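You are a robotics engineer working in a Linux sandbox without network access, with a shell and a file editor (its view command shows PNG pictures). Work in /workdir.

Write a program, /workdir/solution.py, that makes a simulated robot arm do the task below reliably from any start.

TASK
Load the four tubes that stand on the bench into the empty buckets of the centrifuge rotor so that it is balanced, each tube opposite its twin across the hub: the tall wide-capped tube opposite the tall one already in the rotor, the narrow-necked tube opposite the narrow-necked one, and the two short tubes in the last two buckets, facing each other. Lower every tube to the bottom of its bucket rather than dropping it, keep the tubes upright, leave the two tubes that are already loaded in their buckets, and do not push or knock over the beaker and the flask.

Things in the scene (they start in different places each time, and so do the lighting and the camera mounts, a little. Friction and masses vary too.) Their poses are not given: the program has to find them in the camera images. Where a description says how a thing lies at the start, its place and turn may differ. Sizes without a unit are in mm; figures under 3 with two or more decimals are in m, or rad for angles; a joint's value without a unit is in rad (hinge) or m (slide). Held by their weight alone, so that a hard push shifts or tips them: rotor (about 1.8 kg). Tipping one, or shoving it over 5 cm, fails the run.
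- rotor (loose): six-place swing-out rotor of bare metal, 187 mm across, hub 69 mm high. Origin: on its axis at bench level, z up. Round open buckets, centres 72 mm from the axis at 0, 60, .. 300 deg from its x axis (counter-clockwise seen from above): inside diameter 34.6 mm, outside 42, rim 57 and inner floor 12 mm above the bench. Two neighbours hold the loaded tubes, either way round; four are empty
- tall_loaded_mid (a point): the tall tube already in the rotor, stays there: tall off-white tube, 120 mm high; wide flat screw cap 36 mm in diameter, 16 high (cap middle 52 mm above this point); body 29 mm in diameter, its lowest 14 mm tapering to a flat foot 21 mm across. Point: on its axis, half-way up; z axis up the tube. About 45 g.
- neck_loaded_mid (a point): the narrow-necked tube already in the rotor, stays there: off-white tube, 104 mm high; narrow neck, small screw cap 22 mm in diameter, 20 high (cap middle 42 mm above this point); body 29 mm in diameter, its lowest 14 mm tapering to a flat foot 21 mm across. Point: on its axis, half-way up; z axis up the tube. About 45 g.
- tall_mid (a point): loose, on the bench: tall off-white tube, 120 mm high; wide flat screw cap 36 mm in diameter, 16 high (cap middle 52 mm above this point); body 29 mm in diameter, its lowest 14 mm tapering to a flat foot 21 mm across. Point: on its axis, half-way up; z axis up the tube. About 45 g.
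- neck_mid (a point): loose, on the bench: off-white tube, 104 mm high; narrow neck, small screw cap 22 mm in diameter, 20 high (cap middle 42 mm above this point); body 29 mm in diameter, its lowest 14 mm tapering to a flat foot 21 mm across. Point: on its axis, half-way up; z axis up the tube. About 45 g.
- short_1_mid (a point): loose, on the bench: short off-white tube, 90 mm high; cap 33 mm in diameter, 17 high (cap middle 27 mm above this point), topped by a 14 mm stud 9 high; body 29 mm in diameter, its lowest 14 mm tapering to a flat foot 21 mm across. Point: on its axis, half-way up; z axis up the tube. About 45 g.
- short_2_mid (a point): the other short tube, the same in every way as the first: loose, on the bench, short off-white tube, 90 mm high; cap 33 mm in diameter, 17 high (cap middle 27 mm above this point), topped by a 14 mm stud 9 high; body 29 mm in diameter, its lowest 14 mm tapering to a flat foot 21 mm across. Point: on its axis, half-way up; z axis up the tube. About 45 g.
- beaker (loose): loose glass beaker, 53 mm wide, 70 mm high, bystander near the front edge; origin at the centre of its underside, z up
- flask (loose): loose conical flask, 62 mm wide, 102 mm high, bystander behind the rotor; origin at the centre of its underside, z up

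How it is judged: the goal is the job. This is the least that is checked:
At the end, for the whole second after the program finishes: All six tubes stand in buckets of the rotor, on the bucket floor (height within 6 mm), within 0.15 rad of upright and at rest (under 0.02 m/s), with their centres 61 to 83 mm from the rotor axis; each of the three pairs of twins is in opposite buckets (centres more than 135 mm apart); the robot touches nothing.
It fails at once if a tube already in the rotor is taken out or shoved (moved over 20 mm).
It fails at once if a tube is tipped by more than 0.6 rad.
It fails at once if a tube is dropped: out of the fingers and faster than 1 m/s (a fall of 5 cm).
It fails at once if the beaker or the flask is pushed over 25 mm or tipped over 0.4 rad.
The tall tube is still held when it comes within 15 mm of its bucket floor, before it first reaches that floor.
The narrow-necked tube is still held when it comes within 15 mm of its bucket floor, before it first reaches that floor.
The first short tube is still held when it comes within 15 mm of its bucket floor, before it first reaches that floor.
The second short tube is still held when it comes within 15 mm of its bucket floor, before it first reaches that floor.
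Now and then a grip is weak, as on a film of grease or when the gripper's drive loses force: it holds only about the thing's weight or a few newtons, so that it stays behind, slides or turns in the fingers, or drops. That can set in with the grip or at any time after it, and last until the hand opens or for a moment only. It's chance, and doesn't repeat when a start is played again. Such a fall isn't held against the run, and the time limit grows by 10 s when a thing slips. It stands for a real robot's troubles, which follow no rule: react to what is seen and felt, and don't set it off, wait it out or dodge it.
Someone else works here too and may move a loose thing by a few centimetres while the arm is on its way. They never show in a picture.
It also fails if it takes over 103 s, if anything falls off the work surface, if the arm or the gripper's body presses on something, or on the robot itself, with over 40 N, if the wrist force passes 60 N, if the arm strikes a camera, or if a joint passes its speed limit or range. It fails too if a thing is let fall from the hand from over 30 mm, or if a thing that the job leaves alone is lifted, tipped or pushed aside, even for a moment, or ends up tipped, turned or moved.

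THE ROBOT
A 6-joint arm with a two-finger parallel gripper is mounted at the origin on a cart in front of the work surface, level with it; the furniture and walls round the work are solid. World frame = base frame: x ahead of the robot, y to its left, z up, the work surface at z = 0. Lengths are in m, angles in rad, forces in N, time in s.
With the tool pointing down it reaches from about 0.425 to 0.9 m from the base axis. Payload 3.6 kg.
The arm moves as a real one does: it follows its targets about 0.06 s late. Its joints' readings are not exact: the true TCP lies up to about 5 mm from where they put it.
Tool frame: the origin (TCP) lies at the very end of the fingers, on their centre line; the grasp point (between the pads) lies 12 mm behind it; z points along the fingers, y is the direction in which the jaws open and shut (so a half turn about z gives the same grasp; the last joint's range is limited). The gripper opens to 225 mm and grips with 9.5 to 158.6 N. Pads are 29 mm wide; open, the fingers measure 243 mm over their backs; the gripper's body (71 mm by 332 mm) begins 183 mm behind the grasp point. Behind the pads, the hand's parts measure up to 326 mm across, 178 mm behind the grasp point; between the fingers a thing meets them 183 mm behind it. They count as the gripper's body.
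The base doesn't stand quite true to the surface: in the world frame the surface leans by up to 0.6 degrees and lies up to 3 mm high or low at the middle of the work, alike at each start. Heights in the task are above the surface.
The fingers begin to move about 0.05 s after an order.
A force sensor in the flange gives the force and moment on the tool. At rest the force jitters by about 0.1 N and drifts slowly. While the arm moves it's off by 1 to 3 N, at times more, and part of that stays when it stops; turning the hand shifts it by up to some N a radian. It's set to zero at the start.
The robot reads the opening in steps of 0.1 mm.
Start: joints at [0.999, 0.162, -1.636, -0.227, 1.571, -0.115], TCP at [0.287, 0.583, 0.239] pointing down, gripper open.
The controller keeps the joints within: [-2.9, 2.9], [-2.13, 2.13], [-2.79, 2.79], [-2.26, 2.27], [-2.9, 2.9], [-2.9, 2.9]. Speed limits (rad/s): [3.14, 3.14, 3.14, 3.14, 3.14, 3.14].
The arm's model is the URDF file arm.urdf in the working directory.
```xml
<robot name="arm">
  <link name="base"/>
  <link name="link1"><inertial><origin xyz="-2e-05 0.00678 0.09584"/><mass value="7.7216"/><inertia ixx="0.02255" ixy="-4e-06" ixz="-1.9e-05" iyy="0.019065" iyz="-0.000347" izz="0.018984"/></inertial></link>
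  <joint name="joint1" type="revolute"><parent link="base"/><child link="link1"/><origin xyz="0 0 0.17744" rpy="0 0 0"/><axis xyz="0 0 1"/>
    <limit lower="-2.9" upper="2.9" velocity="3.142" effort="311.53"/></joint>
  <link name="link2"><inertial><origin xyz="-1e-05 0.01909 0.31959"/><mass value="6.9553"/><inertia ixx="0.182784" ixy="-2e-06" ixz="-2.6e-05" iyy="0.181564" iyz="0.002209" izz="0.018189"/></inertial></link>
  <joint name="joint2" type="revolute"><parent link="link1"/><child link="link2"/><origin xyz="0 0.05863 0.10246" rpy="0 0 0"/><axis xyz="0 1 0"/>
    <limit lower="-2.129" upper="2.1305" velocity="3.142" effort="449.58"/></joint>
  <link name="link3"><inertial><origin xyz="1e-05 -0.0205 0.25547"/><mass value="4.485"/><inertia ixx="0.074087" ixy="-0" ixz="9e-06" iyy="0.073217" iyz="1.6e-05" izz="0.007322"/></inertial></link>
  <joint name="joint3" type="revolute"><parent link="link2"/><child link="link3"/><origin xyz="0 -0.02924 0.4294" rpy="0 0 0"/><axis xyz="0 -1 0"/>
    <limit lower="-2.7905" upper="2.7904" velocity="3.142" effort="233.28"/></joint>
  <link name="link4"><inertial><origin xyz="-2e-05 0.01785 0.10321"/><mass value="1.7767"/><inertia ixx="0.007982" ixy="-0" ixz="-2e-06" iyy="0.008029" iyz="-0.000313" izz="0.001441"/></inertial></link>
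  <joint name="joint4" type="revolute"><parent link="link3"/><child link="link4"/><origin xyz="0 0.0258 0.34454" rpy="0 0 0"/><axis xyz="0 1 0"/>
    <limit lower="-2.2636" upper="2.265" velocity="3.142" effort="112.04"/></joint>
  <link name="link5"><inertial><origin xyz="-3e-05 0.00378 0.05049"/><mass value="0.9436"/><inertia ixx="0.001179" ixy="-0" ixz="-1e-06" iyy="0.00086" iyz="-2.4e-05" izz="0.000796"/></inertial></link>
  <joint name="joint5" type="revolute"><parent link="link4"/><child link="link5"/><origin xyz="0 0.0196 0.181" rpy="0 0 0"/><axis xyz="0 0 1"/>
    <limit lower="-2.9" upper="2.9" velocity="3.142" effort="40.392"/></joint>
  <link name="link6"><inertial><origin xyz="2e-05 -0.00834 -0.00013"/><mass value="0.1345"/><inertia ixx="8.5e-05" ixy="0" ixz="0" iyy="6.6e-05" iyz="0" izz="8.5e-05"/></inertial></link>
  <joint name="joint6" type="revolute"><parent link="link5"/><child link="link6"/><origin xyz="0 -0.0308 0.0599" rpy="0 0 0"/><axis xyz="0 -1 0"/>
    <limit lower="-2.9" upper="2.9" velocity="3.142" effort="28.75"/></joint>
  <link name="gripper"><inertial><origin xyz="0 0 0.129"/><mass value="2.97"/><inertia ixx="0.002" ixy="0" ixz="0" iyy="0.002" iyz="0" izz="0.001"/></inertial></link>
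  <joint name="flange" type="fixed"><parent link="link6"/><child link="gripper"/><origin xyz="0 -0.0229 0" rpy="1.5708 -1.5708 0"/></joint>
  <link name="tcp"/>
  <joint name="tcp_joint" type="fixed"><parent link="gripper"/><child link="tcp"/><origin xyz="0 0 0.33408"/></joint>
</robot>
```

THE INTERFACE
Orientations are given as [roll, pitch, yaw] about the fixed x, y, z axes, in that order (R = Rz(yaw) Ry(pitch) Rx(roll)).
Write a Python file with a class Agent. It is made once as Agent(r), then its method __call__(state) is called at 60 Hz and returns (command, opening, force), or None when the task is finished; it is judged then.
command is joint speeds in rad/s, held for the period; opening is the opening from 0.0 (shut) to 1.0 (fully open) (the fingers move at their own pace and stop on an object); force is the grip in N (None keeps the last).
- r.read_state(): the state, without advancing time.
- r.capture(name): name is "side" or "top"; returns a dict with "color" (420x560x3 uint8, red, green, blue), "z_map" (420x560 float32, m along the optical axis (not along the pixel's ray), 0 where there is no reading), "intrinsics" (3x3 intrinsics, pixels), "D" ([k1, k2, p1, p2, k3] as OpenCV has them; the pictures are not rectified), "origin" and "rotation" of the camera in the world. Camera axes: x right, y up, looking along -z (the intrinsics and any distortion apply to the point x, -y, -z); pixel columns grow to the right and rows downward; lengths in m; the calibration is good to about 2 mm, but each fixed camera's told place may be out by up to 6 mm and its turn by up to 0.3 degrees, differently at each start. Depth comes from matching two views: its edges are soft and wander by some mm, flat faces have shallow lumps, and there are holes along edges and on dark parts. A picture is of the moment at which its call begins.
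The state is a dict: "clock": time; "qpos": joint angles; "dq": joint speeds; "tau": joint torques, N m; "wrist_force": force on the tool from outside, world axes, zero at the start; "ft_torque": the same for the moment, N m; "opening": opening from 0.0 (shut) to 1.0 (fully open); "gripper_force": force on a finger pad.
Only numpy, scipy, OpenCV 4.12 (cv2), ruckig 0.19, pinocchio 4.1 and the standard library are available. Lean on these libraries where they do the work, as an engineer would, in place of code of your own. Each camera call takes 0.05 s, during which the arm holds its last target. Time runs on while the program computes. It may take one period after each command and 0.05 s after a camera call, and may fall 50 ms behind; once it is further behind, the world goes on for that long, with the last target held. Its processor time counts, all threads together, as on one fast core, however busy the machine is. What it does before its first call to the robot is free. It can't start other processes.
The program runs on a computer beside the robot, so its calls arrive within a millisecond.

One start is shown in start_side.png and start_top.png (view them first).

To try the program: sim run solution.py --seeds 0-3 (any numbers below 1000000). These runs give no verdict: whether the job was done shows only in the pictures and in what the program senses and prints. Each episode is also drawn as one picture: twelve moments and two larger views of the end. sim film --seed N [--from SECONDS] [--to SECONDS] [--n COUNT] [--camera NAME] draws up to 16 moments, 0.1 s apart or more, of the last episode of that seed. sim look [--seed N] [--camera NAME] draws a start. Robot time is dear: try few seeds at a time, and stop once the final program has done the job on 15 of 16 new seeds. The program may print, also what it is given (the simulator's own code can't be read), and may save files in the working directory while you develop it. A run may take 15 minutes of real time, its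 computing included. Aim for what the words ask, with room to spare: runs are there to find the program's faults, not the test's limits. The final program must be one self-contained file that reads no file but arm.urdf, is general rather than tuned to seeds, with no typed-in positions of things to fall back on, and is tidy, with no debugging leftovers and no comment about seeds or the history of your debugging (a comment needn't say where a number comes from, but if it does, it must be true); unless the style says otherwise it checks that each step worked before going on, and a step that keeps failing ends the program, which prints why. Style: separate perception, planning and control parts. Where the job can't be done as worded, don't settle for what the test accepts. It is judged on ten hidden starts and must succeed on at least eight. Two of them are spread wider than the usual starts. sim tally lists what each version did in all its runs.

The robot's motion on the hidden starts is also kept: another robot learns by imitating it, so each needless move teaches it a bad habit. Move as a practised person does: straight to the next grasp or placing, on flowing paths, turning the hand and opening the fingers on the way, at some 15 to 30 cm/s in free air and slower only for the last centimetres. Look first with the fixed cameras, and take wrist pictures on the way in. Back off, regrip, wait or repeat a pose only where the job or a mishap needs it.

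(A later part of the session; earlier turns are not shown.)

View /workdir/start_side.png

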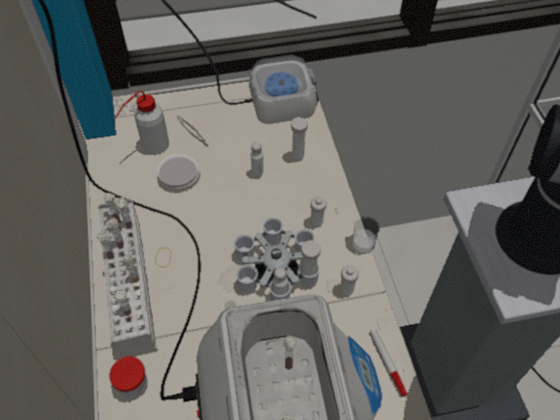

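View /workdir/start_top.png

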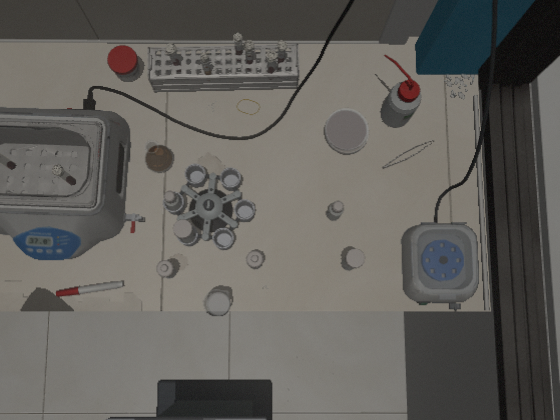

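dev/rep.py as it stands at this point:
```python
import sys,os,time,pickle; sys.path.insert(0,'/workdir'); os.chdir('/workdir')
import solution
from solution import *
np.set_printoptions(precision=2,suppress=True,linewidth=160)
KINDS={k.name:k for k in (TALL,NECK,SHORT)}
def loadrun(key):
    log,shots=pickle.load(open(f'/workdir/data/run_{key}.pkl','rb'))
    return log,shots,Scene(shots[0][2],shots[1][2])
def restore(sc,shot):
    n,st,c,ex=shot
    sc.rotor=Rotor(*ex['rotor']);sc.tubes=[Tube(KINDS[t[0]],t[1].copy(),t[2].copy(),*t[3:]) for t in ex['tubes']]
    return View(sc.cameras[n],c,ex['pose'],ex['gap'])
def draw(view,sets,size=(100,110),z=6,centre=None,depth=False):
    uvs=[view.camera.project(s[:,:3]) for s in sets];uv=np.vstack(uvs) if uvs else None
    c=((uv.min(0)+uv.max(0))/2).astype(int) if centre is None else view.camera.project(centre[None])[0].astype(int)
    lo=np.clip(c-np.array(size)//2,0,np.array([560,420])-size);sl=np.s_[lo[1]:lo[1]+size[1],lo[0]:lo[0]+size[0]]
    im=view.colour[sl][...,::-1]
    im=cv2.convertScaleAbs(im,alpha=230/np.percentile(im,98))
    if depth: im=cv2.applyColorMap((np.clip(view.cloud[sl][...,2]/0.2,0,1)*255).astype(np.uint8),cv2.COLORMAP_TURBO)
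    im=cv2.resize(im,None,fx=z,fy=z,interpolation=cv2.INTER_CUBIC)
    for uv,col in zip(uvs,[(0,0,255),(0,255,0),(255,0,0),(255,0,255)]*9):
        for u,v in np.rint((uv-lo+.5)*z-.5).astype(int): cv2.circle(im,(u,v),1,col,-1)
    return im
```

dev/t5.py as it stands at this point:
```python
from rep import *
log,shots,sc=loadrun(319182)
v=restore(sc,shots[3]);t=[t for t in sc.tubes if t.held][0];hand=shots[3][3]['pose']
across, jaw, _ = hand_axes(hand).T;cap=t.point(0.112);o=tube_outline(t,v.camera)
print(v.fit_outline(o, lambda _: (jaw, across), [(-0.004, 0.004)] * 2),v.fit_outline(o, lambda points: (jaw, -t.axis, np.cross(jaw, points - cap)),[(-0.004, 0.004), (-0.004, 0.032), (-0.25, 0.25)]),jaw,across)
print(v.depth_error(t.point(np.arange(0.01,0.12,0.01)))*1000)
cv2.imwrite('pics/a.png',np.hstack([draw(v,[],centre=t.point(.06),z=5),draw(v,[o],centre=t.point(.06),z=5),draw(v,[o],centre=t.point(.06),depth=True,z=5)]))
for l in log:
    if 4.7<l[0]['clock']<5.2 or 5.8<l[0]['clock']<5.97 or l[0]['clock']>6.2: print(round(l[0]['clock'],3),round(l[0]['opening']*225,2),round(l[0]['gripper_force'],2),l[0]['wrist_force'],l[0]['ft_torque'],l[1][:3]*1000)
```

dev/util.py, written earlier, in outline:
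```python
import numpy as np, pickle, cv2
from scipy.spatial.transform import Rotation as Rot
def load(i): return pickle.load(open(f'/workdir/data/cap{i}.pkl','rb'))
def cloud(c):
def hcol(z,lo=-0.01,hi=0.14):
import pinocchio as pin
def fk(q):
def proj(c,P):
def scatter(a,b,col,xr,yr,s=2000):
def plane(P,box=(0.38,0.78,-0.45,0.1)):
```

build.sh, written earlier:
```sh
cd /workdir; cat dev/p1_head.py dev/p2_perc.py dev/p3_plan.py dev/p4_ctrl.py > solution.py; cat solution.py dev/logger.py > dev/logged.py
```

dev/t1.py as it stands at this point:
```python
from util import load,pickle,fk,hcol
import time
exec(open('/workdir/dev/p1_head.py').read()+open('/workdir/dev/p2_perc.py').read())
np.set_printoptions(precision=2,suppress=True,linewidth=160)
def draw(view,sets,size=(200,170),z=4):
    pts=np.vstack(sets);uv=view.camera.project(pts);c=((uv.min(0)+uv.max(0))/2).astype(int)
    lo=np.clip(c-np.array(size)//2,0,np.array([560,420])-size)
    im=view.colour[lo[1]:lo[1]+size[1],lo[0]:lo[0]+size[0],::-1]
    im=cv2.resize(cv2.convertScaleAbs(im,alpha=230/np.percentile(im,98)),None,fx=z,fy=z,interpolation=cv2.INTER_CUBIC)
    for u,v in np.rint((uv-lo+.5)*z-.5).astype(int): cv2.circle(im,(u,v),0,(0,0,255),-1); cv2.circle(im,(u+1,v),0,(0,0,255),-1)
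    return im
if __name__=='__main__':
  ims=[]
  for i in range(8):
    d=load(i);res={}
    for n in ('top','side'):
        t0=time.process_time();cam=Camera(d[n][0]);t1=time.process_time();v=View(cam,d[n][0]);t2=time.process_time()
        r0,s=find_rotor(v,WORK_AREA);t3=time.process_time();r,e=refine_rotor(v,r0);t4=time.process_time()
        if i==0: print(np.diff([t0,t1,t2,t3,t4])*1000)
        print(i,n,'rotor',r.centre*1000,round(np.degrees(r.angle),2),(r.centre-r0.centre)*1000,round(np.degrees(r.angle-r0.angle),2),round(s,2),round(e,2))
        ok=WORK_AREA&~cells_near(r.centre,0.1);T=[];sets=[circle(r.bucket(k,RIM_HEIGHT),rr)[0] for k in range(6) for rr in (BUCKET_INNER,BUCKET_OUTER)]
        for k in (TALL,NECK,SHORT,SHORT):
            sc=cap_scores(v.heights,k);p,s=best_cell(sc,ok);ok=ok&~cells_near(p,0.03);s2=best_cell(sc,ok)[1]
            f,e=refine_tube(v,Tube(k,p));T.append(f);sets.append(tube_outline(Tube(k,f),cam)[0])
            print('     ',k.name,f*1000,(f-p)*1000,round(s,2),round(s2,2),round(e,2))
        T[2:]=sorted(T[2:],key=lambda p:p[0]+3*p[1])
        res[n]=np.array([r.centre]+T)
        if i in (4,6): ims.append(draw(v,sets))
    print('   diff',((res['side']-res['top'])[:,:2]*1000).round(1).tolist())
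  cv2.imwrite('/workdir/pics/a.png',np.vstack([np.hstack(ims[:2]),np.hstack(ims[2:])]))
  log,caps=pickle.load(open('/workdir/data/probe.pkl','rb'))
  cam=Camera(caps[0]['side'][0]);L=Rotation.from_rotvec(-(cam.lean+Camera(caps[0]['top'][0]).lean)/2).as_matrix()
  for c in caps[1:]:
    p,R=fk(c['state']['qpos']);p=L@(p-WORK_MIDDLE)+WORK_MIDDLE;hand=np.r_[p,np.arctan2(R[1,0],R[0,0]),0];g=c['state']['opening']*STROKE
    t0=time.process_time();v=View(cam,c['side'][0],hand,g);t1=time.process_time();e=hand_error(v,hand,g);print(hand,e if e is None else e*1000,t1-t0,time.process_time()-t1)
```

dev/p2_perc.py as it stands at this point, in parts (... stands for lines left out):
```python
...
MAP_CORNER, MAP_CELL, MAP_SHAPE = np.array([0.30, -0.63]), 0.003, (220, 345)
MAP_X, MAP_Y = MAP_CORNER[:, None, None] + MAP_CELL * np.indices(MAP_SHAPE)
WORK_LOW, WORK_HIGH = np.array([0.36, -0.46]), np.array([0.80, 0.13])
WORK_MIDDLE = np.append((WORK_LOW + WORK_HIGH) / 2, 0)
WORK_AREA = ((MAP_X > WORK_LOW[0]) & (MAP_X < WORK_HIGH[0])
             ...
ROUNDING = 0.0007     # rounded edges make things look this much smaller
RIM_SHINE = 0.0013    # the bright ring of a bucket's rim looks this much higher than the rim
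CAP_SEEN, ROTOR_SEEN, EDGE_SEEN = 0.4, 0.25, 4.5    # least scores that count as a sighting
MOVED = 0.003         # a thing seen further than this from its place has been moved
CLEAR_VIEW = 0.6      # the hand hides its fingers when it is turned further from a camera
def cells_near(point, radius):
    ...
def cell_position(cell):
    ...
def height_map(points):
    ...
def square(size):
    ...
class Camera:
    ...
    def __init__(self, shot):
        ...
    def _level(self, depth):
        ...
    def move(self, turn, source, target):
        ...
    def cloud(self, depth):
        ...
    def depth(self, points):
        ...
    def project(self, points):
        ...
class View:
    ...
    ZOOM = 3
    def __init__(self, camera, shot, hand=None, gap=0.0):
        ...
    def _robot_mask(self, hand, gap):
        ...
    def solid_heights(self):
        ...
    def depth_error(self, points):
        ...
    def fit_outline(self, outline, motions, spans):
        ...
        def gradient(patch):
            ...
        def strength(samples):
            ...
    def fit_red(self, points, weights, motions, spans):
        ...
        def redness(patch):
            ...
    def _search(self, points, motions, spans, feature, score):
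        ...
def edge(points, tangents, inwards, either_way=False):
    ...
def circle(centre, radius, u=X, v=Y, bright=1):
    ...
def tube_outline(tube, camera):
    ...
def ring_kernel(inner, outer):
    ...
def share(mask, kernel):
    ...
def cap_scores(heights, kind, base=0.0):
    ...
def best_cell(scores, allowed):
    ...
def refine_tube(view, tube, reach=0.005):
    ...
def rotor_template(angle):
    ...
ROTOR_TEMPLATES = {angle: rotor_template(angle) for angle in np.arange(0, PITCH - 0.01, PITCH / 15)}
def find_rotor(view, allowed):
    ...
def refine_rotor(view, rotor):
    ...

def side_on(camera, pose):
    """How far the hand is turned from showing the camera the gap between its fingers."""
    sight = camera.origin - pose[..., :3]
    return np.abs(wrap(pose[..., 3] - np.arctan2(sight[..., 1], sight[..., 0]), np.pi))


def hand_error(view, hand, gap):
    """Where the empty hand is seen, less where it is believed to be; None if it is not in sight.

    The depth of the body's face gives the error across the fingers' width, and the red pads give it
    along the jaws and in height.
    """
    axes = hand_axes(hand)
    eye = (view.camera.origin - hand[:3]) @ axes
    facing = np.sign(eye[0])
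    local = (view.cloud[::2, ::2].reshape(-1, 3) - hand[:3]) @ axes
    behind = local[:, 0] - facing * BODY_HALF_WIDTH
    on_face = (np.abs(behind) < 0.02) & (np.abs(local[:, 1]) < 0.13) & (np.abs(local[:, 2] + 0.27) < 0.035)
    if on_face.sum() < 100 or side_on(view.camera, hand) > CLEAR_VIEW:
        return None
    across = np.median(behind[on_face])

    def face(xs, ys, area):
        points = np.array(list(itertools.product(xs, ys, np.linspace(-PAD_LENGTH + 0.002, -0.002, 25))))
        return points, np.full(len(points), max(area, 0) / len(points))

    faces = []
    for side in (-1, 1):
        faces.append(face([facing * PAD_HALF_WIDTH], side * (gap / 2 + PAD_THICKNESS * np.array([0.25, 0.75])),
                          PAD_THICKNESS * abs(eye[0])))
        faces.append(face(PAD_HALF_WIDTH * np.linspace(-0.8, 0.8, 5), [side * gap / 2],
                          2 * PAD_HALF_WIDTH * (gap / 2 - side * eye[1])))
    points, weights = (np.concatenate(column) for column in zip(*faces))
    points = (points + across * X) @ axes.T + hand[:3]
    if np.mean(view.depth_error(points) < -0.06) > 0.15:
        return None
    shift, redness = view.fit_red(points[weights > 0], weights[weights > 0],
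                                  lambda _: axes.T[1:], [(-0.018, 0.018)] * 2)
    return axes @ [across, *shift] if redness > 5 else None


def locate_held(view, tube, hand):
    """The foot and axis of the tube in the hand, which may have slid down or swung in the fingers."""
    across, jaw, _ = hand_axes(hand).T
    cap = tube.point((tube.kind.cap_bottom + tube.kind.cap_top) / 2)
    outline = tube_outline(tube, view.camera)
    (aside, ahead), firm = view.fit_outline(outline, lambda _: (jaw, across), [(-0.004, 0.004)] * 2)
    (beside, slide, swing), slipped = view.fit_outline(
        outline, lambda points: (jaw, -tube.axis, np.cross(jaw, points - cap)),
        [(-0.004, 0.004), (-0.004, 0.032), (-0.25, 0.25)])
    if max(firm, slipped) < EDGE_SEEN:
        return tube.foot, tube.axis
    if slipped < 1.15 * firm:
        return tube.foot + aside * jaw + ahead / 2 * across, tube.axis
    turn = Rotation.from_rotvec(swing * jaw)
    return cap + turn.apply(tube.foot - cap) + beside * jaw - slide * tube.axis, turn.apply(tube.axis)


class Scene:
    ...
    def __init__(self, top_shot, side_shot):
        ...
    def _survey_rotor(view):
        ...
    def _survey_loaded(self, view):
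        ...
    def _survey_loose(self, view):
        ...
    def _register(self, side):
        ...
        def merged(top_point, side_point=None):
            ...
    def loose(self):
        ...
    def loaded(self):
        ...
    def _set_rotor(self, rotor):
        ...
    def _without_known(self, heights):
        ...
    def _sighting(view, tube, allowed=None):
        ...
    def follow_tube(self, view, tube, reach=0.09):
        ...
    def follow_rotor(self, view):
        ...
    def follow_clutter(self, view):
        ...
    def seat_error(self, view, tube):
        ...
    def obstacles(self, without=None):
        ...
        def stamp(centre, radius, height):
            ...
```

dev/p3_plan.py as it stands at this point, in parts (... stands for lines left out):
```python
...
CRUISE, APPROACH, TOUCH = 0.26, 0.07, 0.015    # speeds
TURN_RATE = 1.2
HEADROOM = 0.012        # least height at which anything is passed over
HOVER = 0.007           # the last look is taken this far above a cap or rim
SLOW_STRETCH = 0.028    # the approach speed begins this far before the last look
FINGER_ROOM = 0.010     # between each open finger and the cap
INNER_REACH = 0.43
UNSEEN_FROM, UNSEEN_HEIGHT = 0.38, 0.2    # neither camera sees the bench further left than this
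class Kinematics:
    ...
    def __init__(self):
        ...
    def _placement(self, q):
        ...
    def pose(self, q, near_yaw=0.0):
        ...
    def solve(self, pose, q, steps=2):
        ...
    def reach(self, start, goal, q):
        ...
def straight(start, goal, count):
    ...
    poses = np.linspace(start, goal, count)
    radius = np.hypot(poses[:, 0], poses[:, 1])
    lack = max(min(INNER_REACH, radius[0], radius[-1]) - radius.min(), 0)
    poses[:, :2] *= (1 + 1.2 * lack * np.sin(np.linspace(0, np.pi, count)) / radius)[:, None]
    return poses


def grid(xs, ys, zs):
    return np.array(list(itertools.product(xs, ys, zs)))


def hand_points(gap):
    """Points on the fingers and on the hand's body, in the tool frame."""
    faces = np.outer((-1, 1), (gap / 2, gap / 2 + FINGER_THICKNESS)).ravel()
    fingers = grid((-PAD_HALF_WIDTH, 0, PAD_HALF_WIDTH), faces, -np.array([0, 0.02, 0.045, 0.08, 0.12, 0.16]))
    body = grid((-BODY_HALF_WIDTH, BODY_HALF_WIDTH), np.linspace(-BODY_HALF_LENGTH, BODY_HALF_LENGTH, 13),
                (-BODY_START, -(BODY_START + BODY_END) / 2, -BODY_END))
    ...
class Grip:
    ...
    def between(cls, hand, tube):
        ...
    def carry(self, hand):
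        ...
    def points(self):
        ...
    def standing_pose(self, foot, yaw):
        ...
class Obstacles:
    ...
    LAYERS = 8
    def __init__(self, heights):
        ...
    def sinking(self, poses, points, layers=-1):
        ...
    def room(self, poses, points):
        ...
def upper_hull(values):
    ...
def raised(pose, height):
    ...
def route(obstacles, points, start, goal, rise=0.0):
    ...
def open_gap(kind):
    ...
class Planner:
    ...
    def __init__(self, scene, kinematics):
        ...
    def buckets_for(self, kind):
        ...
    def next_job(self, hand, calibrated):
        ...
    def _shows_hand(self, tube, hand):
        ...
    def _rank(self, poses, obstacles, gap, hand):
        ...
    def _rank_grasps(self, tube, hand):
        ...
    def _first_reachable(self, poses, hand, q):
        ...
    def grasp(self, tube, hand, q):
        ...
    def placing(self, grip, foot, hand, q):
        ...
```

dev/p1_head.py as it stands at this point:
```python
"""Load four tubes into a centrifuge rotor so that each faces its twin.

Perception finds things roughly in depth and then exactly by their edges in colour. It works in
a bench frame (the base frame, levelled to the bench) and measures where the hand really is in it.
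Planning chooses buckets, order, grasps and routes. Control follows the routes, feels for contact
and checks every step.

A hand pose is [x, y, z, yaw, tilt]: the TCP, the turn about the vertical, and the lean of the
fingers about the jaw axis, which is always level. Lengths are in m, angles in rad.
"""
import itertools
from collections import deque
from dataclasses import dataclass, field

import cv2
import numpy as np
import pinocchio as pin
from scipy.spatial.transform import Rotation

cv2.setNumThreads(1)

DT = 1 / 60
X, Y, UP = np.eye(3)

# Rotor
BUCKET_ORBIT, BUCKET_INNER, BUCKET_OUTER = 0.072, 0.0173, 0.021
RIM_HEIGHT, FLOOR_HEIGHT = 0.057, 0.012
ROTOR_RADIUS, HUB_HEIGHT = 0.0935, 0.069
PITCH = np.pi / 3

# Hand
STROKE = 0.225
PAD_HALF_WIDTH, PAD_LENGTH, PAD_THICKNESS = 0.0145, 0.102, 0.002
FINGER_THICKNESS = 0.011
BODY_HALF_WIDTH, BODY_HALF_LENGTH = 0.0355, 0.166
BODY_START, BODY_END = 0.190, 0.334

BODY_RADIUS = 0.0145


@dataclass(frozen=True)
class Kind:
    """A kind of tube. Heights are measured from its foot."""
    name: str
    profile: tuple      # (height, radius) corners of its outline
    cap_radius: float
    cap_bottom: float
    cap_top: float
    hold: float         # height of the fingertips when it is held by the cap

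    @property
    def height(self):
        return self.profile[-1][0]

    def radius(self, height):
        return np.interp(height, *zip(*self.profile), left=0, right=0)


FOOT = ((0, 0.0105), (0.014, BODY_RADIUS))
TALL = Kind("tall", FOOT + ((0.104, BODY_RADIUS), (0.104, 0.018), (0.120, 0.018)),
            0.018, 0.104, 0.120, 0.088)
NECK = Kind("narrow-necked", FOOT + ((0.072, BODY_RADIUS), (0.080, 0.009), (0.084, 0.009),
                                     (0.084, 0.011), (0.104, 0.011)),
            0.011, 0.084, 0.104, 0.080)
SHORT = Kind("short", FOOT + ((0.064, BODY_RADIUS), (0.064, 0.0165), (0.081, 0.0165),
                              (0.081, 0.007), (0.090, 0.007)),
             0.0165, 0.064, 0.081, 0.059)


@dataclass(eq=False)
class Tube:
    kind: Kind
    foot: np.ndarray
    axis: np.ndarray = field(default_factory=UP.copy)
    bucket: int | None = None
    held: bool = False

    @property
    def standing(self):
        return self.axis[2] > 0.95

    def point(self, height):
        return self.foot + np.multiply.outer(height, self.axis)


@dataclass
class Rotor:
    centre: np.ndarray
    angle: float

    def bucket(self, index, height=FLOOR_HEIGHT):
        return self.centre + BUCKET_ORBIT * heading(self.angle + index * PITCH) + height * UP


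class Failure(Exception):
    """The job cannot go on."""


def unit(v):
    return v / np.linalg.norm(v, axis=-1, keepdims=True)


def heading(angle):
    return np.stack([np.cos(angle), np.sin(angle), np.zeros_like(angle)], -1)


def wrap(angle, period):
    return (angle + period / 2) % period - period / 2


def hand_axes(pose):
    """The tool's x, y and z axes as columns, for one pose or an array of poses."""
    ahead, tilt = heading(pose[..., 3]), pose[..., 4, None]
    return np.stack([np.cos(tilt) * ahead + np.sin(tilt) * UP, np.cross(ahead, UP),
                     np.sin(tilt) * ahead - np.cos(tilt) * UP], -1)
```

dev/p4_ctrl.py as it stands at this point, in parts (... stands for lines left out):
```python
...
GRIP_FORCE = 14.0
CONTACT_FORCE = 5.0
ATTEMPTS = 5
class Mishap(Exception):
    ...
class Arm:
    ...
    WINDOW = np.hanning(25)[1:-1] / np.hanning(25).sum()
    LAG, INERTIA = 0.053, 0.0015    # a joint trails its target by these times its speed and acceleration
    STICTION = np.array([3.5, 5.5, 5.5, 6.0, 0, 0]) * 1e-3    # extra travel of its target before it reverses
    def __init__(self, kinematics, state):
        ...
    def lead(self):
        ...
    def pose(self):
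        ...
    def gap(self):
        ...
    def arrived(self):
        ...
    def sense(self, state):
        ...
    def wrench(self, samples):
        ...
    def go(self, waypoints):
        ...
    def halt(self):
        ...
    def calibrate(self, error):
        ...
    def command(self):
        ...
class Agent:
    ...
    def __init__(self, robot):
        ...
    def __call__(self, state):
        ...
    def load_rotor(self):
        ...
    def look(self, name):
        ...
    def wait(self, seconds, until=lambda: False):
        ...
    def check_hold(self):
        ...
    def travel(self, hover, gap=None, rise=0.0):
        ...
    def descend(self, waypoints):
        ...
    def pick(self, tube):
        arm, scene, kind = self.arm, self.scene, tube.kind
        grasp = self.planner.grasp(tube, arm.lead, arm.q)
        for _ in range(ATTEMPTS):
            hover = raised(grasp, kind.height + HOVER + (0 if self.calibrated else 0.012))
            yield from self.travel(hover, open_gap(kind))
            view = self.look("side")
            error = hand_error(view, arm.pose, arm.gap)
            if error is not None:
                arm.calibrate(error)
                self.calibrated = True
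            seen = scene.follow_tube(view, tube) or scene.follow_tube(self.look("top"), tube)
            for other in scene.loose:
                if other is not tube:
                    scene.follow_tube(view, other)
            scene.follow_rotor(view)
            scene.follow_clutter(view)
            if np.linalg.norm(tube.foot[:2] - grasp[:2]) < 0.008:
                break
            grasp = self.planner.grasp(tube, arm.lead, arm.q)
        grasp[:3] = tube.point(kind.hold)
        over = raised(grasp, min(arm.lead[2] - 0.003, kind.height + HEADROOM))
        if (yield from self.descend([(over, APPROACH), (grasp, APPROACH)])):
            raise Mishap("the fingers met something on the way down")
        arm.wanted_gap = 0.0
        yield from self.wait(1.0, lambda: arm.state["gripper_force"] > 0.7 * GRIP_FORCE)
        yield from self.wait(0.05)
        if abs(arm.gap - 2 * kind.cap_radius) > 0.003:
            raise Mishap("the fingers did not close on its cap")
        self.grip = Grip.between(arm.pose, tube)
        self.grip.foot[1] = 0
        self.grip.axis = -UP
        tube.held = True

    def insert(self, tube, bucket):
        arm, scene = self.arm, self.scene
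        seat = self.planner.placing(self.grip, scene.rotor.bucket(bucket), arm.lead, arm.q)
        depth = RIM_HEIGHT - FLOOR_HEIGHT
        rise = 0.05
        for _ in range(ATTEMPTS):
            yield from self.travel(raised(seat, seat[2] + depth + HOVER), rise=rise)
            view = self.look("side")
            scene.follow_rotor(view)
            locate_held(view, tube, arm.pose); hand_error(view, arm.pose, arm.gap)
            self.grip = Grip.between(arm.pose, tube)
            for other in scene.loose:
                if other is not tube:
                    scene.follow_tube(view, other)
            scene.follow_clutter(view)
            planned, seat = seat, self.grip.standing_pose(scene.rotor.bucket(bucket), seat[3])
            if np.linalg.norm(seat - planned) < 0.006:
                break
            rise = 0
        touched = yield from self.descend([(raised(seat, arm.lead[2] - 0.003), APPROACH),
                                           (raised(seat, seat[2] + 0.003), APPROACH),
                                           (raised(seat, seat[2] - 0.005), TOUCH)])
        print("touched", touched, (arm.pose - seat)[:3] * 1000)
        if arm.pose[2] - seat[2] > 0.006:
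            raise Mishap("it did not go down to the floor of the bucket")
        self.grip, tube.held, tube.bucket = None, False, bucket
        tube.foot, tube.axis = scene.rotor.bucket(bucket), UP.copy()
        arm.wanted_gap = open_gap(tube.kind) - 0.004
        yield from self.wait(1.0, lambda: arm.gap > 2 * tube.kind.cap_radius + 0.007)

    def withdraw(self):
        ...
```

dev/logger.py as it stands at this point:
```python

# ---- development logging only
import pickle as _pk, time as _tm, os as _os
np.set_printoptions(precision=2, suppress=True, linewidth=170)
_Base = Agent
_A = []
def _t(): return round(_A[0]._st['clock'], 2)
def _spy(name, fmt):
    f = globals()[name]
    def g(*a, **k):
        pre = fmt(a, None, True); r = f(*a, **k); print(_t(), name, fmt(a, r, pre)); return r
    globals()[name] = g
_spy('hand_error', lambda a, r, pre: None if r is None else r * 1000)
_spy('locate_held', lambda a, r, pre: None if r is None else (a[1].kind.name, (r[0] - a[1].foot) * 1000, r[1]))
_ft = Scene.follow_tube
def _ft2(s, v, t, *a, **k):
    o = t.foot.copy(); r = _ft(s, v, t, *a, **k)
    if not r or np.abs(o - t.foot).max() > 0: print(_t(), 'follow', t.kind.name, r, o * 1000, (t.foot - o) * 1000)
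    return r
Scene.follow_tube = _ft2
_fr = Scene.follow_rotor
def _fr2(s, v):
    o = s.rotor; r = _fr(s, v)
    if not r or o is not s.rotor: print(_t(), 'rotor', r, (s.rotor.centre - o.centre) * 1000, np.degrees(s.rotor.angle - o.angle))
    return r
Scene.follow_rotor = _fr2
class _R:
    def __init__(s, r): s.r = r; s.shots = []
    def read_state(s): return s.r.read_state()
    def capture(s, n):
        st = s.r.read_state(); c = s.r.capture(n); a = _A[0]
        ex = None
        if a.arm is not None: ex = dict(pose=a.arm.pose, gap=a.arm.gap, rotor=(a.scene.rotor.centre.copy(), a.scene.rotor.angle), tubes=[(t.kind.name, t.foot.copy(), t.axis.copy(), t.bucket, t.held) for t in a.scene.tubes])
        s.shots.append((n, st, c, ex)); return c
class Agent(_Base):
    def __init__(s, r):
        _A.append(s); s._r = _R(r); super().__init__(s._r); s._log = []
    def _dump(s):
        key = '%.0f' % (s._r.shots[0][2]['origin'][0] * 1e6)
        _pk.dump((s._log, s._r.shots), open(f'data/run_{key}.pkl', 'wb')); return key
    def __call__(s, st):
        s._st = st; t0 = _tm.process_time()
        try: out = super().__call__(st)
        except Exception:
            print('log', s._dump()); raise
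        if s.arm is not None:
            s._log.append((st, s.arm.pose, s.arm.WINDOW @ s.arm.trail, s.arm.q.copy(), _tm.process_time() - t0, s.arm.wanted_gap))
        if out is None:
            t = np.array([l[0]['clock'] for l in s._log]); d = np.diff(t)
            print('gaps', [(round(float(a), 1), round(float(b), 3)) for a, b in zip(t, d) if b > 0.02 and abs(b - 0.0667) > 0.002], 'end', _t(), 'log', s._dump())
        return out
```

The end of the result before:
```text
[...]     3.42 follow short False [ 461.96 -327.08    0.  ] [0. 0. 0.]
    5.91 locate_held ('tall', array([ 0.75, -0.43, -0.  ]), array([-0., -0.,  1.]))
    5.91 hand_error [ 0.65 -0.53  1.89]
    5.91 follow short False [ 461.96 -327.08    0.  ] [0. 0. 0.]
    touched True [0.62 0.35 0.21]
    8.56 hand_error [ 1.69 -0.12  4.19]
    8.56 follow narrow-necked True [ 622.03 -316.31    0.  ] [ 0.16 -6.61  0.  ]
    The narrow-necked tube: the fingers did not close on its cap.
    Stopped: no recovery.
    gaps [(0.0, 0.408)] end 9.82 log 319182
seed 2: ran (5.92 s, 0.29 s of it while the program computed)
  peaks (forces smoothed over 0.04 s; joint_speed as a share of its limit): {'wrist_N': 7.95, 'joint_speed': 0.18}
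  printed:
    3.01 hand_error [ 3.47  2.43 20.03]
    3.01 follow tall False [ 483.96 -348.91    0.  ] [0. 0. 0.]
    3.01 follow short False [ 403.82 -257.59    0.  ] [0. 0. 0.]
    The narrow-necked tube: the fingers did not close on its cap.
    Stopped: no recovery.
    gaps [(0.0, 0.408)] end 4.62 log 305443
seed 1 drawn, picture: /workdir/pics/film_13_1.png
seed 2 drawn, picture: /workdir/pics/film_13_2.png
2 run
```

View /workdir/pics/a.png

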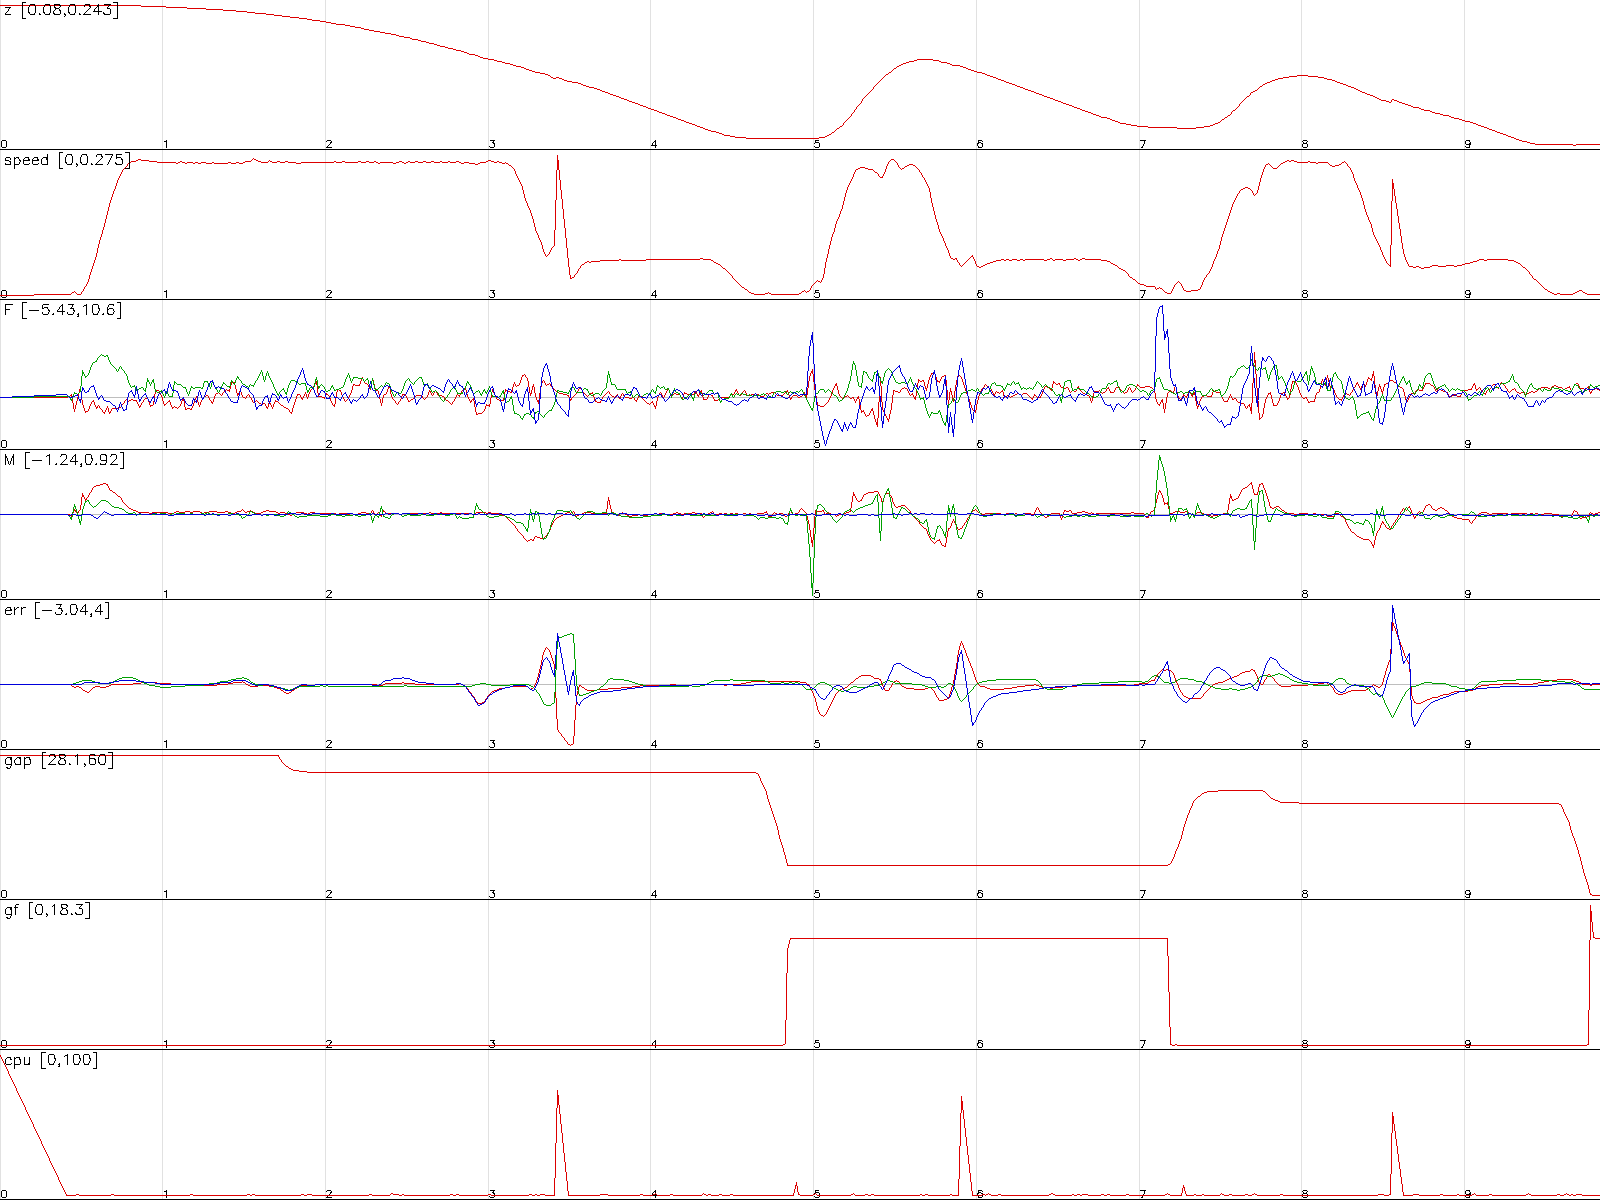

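```bash
cd /workdir && cat > dev/t5.py <<'E'
from rep import *
ims=[]
for key,i in ((319182,2),(319182,3),(319182,4),(305443,2)):
    log,shots,sc=loadrun(key)
    v=restore(sc,shots[i]);hand=shots[i][3]['pose'];gap=shots[i][3]['gap'];A=hand_axes(hand)
    t=min(sc.loose,key=lambda t:np.linalg.norm(t.foot[:2]-hand[:2]))
    pads=grid([PAD_HALF_WIDTH],[-gap/2,gap/2],[0,-PAD_LENGTH])@A.T+hand[:3]
    body=np.vstack([grid([BODY_HALF_WIDTH],np.linspace(-.166,.166,30),[-0.205,-0.334]),grid([BODY_HALF_WIDTH],[-.166,.166],np.linspace(-0.205,-0.334,10))])@A.T+hand[:3]
    ims.append(np.vstack([draw(v,[tube_outline(t,v.camera),pads],size=(66,100),centre=hand[:3]),draw(v,[body,pads],size=(396,330),z=1,centre=hand[:3]+0.2*UP)]))
    L=(v.cloud.reshape(-1,3)-hand[:3])@A;m=(abs(L[:,0])<0.02)&(abs(L[:,1])<0.14)&(abs(L[:,1])>0.06)&(abs(L[:,2]+0.334)<0.02);print(m.sum(),np.median(L[m,2]))
cv2.imwrite('pics/a.png',np.hstack(ims))
E
cd dev; python3 t5.py
```

View /workdir/pics/a.png

```text
1986 -0.330907642020293
1155 -0.327002744457424
678 -0.32664409095148694
2336 -0.33162565039326525
```

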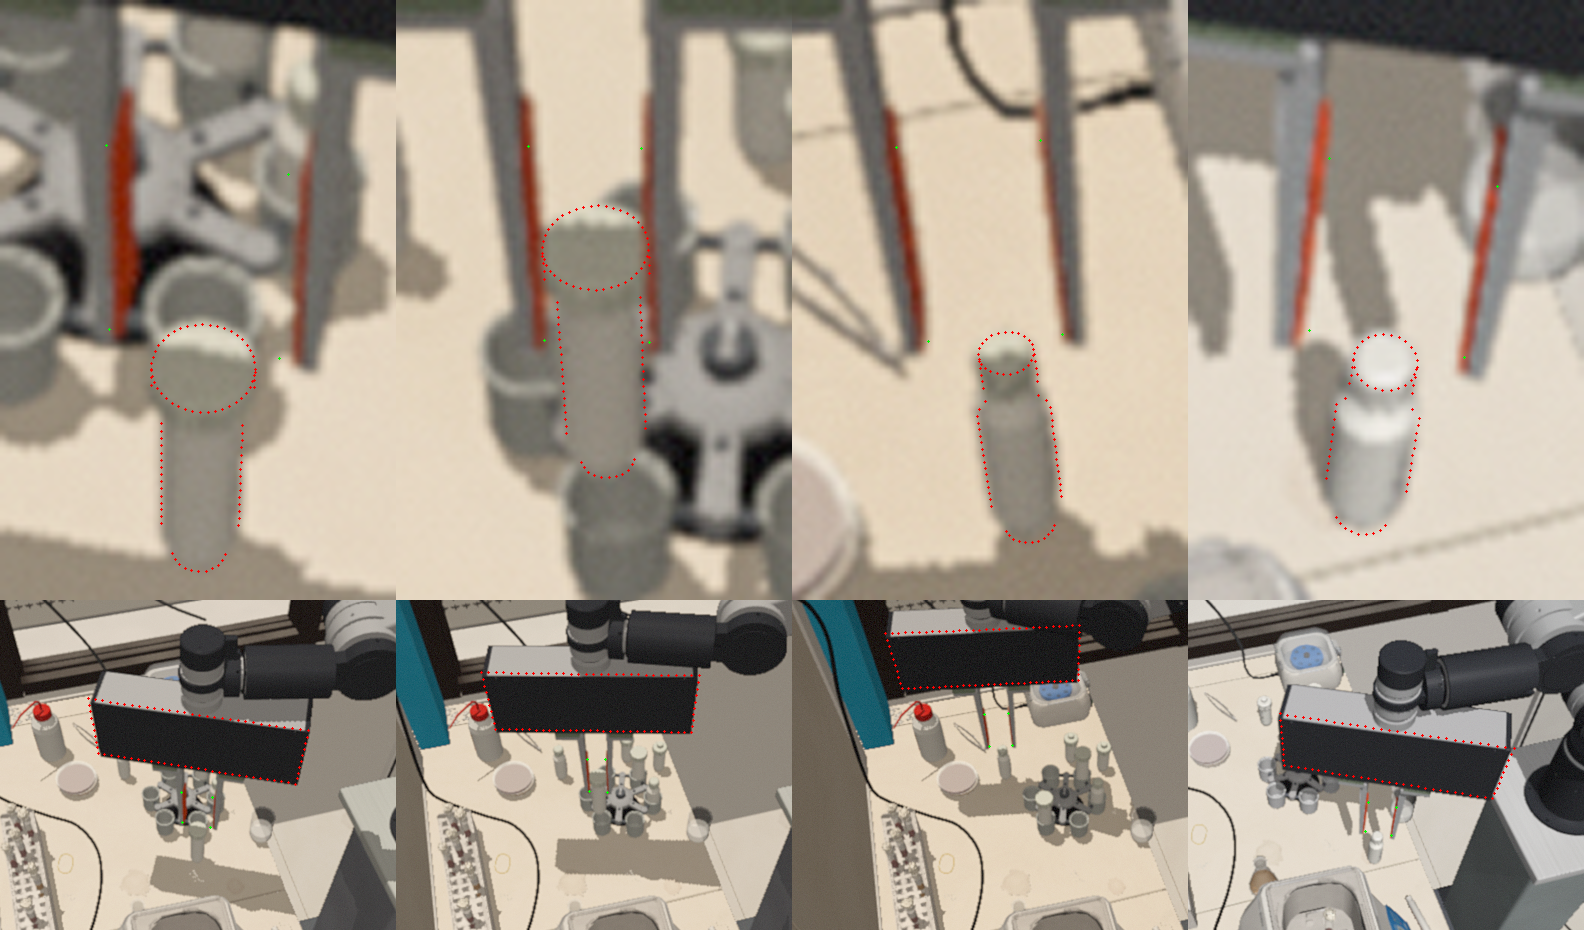

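```bash
cd /workdir && cat > dev/t6.py <<'E'
from rep import *
from util import load
def flank(view,tube,lo=0.022,hi=0.008):
    sight=unit(view.camera.origin-tube.point(0.04));side=unit(np.cross(tube.axis,sight));front=np.cross(side,tube.axis)
    top=min(tube.kind.cap_bottom,0.072 if tube.kind is NECK else 1)-hi
    h=np.arange(lo,top,0.002)
    e=np.array([view.depth_error(tube.point(h)+BODY_RADIUS*(np.cos(a)*front+np.sin(a)*side)) for a in (-0.28,-0.14,0,0.14,0.28)])
    return h,-np.nanmedian(e,0)*(sight@front)
def captop(view,tube):
    P=view.cloud.reshape(-1,3)-tube.foot;h=P@tube.axis;r2=(P*P).sum(1)-h*h
    m=(r2<0.007**2)&(h>tube.kind.cap_top-0.04)&(h<tube.kind.height+0.012)
    return (np.median(h[m])-tube.kind.height if m.any() else np.nan),m.sum()
R={k:[] for k in KINDS};C={k:[] for k in KINDS}
for i in range(8):
    d=load(i);sc=Scene(d['top'][0],d['side'][0])
    for s in d['side']:
        v=View(sc.cameras['side'],s)
        for t in sc.loose:
            h,o=flank(v,t);C[t.kind.name].append(captop(v,t)[0])
            if np.nanmax(np.abs(o))<0.012: R[t.kind.name].append(o)
for k in R:
    a=np.array(R[k])*1000;print(k,len(a),'\n',np.nanmean(a,0).round(1),'\n',np.nanstd(a,0).round(1),'\n median',np.nanmedian(a,1).mean(),np.nanmedian(a,1).std(),'cap',np.nanmean(C[k])*1000,np.nanstd(C[k])*1000)
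log,shots,sc=loadrun(319182)
v=restore(sc,shots[3]);t=[t for t in sc.tubes if t.held][0];print(flank(v,t)[1]*1000,captop(v,t))
E
cd dev; python3 t6.py 2>&1 | grep -v Warn
```

```text
tall 18 
 [-3.3 -3.  -2.9 -3.  -3.2 -3.2 -3.1 -3.3 -3.2 -3.4 -3.4 -3.6 -3.3 -3.4 -3.6 -3.3 -3.7 -3.4 -3.8 -3.4 -3.6 -3.5 -3.4 -3.5 -3.4 -3.7 -3.3 -3.4 -3.4 -3.3 -3.6
 -3.  -3.5 -3.1 -3.6 -3.  -3.1 -3. ] 
 [1.7 1.7 1.5 1.5 1.1 1.5 1.1 1.4 0.9 1.4 0.9 1.1 1.1 1.  1.1 1.1 1.3 0.9 0.8 1.1 1.3 1.1 1.4 1.1 1.3 1.3 1.1 1.  1.2 1.6 1.4 1.6 1.2 1.7 1.7 1.5 1.9 1.8] 
 median -3.4151300015627246 0.7973074714310356 cap 0.15721900388598886 1.1662577650125525
narrow-necked 24 
 [-4.  -4.3 -4.  -4.4 -4.6 -5.1 -4.8 -4.9 -4.7 -4.4 -4.8 -4.5 -4.6 -4.2 -4.2 -4.2 -4.1 -4.4 -4.3 -4.5 -4. ] 
 [2.8 2.7 2.2 2.2 2.4 2.4 2.1 1.8 2.2 1.7 1.9 1.5 2.1 1.7 1.7 1.4 1.5 1.6 1.6 1.7 1.5] 
 median -4.4471358120643965 1.6776721677823427 cap -8.94074765592813 5.178190779490385
short 48 
 [-4.  -3.9 -3.9 -3.6 -3.7 -3.6 -3.7 -3.7 -3.7 -3.7 -3.6 -3.5 -3.7 -3.7 -3.7 -3.4 -3.4] 
 [1.9 1.7 2.  1.7 2.  1.7 1.9 1.5 1.8 1.5 1.9 1.6 1.8 1.5 1.6 1.6 1.5] 
 median -3.654884657692745 1.533643794030147 cap -5.34500809696813 1.4306240317913639
[-2.0167 -2.5967 -1.5395 -0.886  -1.8291 -1.7182 -2.5821 -1.2782 -1.5249 -0.1462 -0.4961 -0.4414  0.0618 -0.8813 -0.1729 -1.116  -0.7942 -1.7373 -0.5616
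 -1.0953 -1.4441 -0.7939 -1.4797 -0.3998 -1.335  -1.6152 -1.0925 -2.0356 -1.8128 -2.7559 -2.5689 -1.5837 -1.4032 -0.8525 -1.7877 -0.5572 -0.6786 -1.4878] (np.float64(-0.00037136446673720347), np.int64(35))
```

```bash
cd /workdir && python3 - <<'E'
s=open('dev/p2_perc.py').read()
a=s.index('def hand_error');b=s.index('def locate_held')
s=s[:a]+'''def body_error(view, hand):
    """Where the depth of the hand's body puts the hand, less where it is believed to be; or None.

    The body's long face and its top fix all but the direction along the jaws.
    """
    axes = hand_axes(hand)
    facing = np.sign((view.camera.origin - hand[:3]) @ axes[:, 0])
    x, y, z = ((view.cloud[::2, ::2].reshape(-1, 3) - hand[:3]) @ axes).T
    behind = x - facing * BODY_HALF_WIDTH
    on_face = (np.abs(behind) < 0.02) & (np.abs(y) < 0.13) & (np.abs(z + 0.27) < 0.035)
    if on_face.sum() < 100:
        return None
    across = np.median(behind[on_face])
    on_top = (np.abs(x - across) < 0.02) & (np.abs(np.abs(y) - 0.1) < 0.04) & (np.abs(z + BODY_END) < 0.02)
    return axes @ [across, 0, np.median(z[on_top]) + BODY_END if on_top.sum() > 50 else 0]


def pad_error(view, hand, gap):
    """Where the red pads put the hand along its jaws, less where it is believed to be; or None."""
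    axes = hand_axes(hand)
    eye = (view.camera.origin - hand[:3]) @ axes

    def face(xs, ys, area):
        points = grid(xs, ys, np.linspace(-PAD_LENGTH + 0.01, -0.035, 15))
        return points, np.full(len(points), area / len(points))

    faces = []
    for side in (-1, 1):
        faces.append(face([np.sign(eye[0]) * PAD_HALF_WIDTH], side * (gap / 2 + PAD_THICKNESS * np.array([0.25, 0.75])),
                          PAD_THICKNESS * abs(eye[0])))
        faces.append(face(PAD_HALF_WIDTH * np.linspace(-0.8, 0.8, 5), [side * gap / 2],
                          2 * PAD_HALF_WIDTH * (gap / 2 - side * eye[1])))
    points, weights = (np.concatenate(column) for column in zip(*faces))
    points, weights = points[weights > 0] @ axes.T + hand[:3], weights[weights > 0]
    if side_on(view.camera, hand) > CLEAR_VIEW or np.mean(view.depth_error(points) < -0.06) > 0.3:
        return None
    (shift,), redness = view.fit_red(points, weights, lambda _: [axes[:, 1]], [(-0.018, 0.018)])
    return shift * axes[:, 1] if redness > 10 else None


'''+s[b:]
open('dev/p2_perc.py','w').write(s)
s=open('dev/p3_plan.py').read()
g='''def grid(xs, ys, zs):
    return np.array(list(itertools.product(xs, ys, zs)))


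'''
open('dev/p3_plan.py','w').write(s.replace(g,''))
s=open('dev/p1_head.py').read()
open('dev/p1_head.py','w').write(s.replace('def hand_axes',g+'def hand_axes'))
s=open('dev/p4_ctrl.py').read()
s=s.replace('''            error = hand_error(view, arm.pose, arm.gap)
            if error is not None:
                arm.calibrate(error)
                self.calibrated = True
''','''            if not self.calibrated:
                arm.calibrate(body_error(view, arm.pose))
                self.calibrated = True
            else: body_error(view, arm.pose)
            error = pad_error(view, arm.pose, arm.gap)
            if error is not None:
                arm.calibrate(error)
''').replace("; hand_error(view, arm.pose, arm.gap)","; pad_error(view, arm.pose, arm.gap); body_error(view, arm.pose)")
open('dev/p4_ctrl.py','w').write(s)
s=open('dev/logger.py').read()
s=s.replace("_spy('hand_error', lambda a, r, pre: None if r is None else r * 1000)","for _n in ('body_error', 'pad_error'): _spy(_n, lambda a, r, pre: None if r is None else r * 1000)")
open('dev/logger.py','w').write(s)
E
sh dev/build.sh; cat dev/logged.py > dev/exp.py; cat >> dev/exp.py <<'E'
def _exp(self):
    global GRIP_FORCE
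    arm=self.arm; tube=[t for t in self.scene.loose if t.kind is TALL][0]
    yield from self.pick(tube)
    p=arm.lead; g0=arm.gap
    up=raised(p,p[2]+0.05); t=up.copy(); t[4]=0.55
    arm.go([(up,0.1),(t,0.1)]); yield from self.wait(4,lambda:arm.arrived); yield from self.wait(0.3); self.look('side'); yield
    GRIP_FORCE=9.5; yield from self.wait(1.0); self.look('side'); yield
    for d in (3,1.5,1,0.6,0.4,0.2,0.1,0,-0.1,-0.2,-0.3):
        arm.wanted_gap=g0-d/1000; yield from self.wait(0.5); print(_t(),d,arm.gap*1000,arm.state['gripper_force']); self.look('side'); yield
    arm.wanted_gap=0.06; yield from self.wait(1.5); self.look('side'); yield
    arm.go([(np.r_[0.42,0.12,0.25,p[3],0],0.25)]); yield from self.wait(4,lambda:arm.arrived); self.look('side'); self.look('top'); yield
Agent.load_rotor=_exp
E
sim run dev/exp.py --seeds 1
```

```text
seed 1: ran (18.05 s, 0.3 s of it while the program computed)
  peaks (forces smoothed over 0.04 s; joint_speed as a share of its limit): {'wrist_N': 7.47, 'joint_speed': 0.39}
  printed:
    3.38 body_error [ 0.8   1.64 -2.9 ]
    3.38 pad_error [-3.15  1.55 -0.  ]
    3.38 follow narrow-necked False [ 622.03 -316.31    0.  ] [0. 0. 0.]
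    3.38 follow short False [ 396.38 -282.4     0.  ] [0. 0. 0.]
    3.38 follow short False [ 461.96 -327.08    0.  ] [0. 0. 0.]
    8.02 3 35.337988081472915 9.496776983141899
    8.58 1.5 35.337988081472915 9.496852867305279
    9.15 1 35.337988081472915 9.496797826141119
    9.72 0.6 35.337988081472915 9.497151039540768
    10.28 0.4 35.337988081472915 9.497974868863821
    10.85 0.2 35.337988081472915 9.497080072760582
    11.42 0.1 35.337988081472915 9.498049970716238
    11.98 0 35.44705594592192 8.353402018547058
    12.55 -0.1 35.44705594592192 6.886377716436982
    13.12 -0.2 35.556123810370906 5.51582561340183
    13.68 -0.3 35.665191674819894 4.247569965664297
    gaps [(0.0, 0.367), (16.6, 0.117)] end 16.7 log 319182
seed 1 drawn, picture: /workdir/pics/film_14_1.png
1 run
```

```bash
cd /workdir && cat > dev/t5.py <<'E'
from rep import *
ims=[]
log,shots,sc=loadrun(319182);print(len(shots))
for i in (3,4,12,13,14,15):
    v=restore(sc,shots[i]);t=[t for t in sc.tubes if t.held][0]
    ims.append(draw(v,[tube_outline(t,v.camera)],size=(52,90),z=5))
a=np.hstack(ims)
b=np.hstack([shots[i][2]['color'][...,::-1] for i in (16,17,18)])[:,:a.shape[1]]
cv2.imwrite('pics/a.png',np.vstack([a,b]))
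E
cd dev; python3 t5.py
```

View /workdir/pics/a.png

```text
19
```

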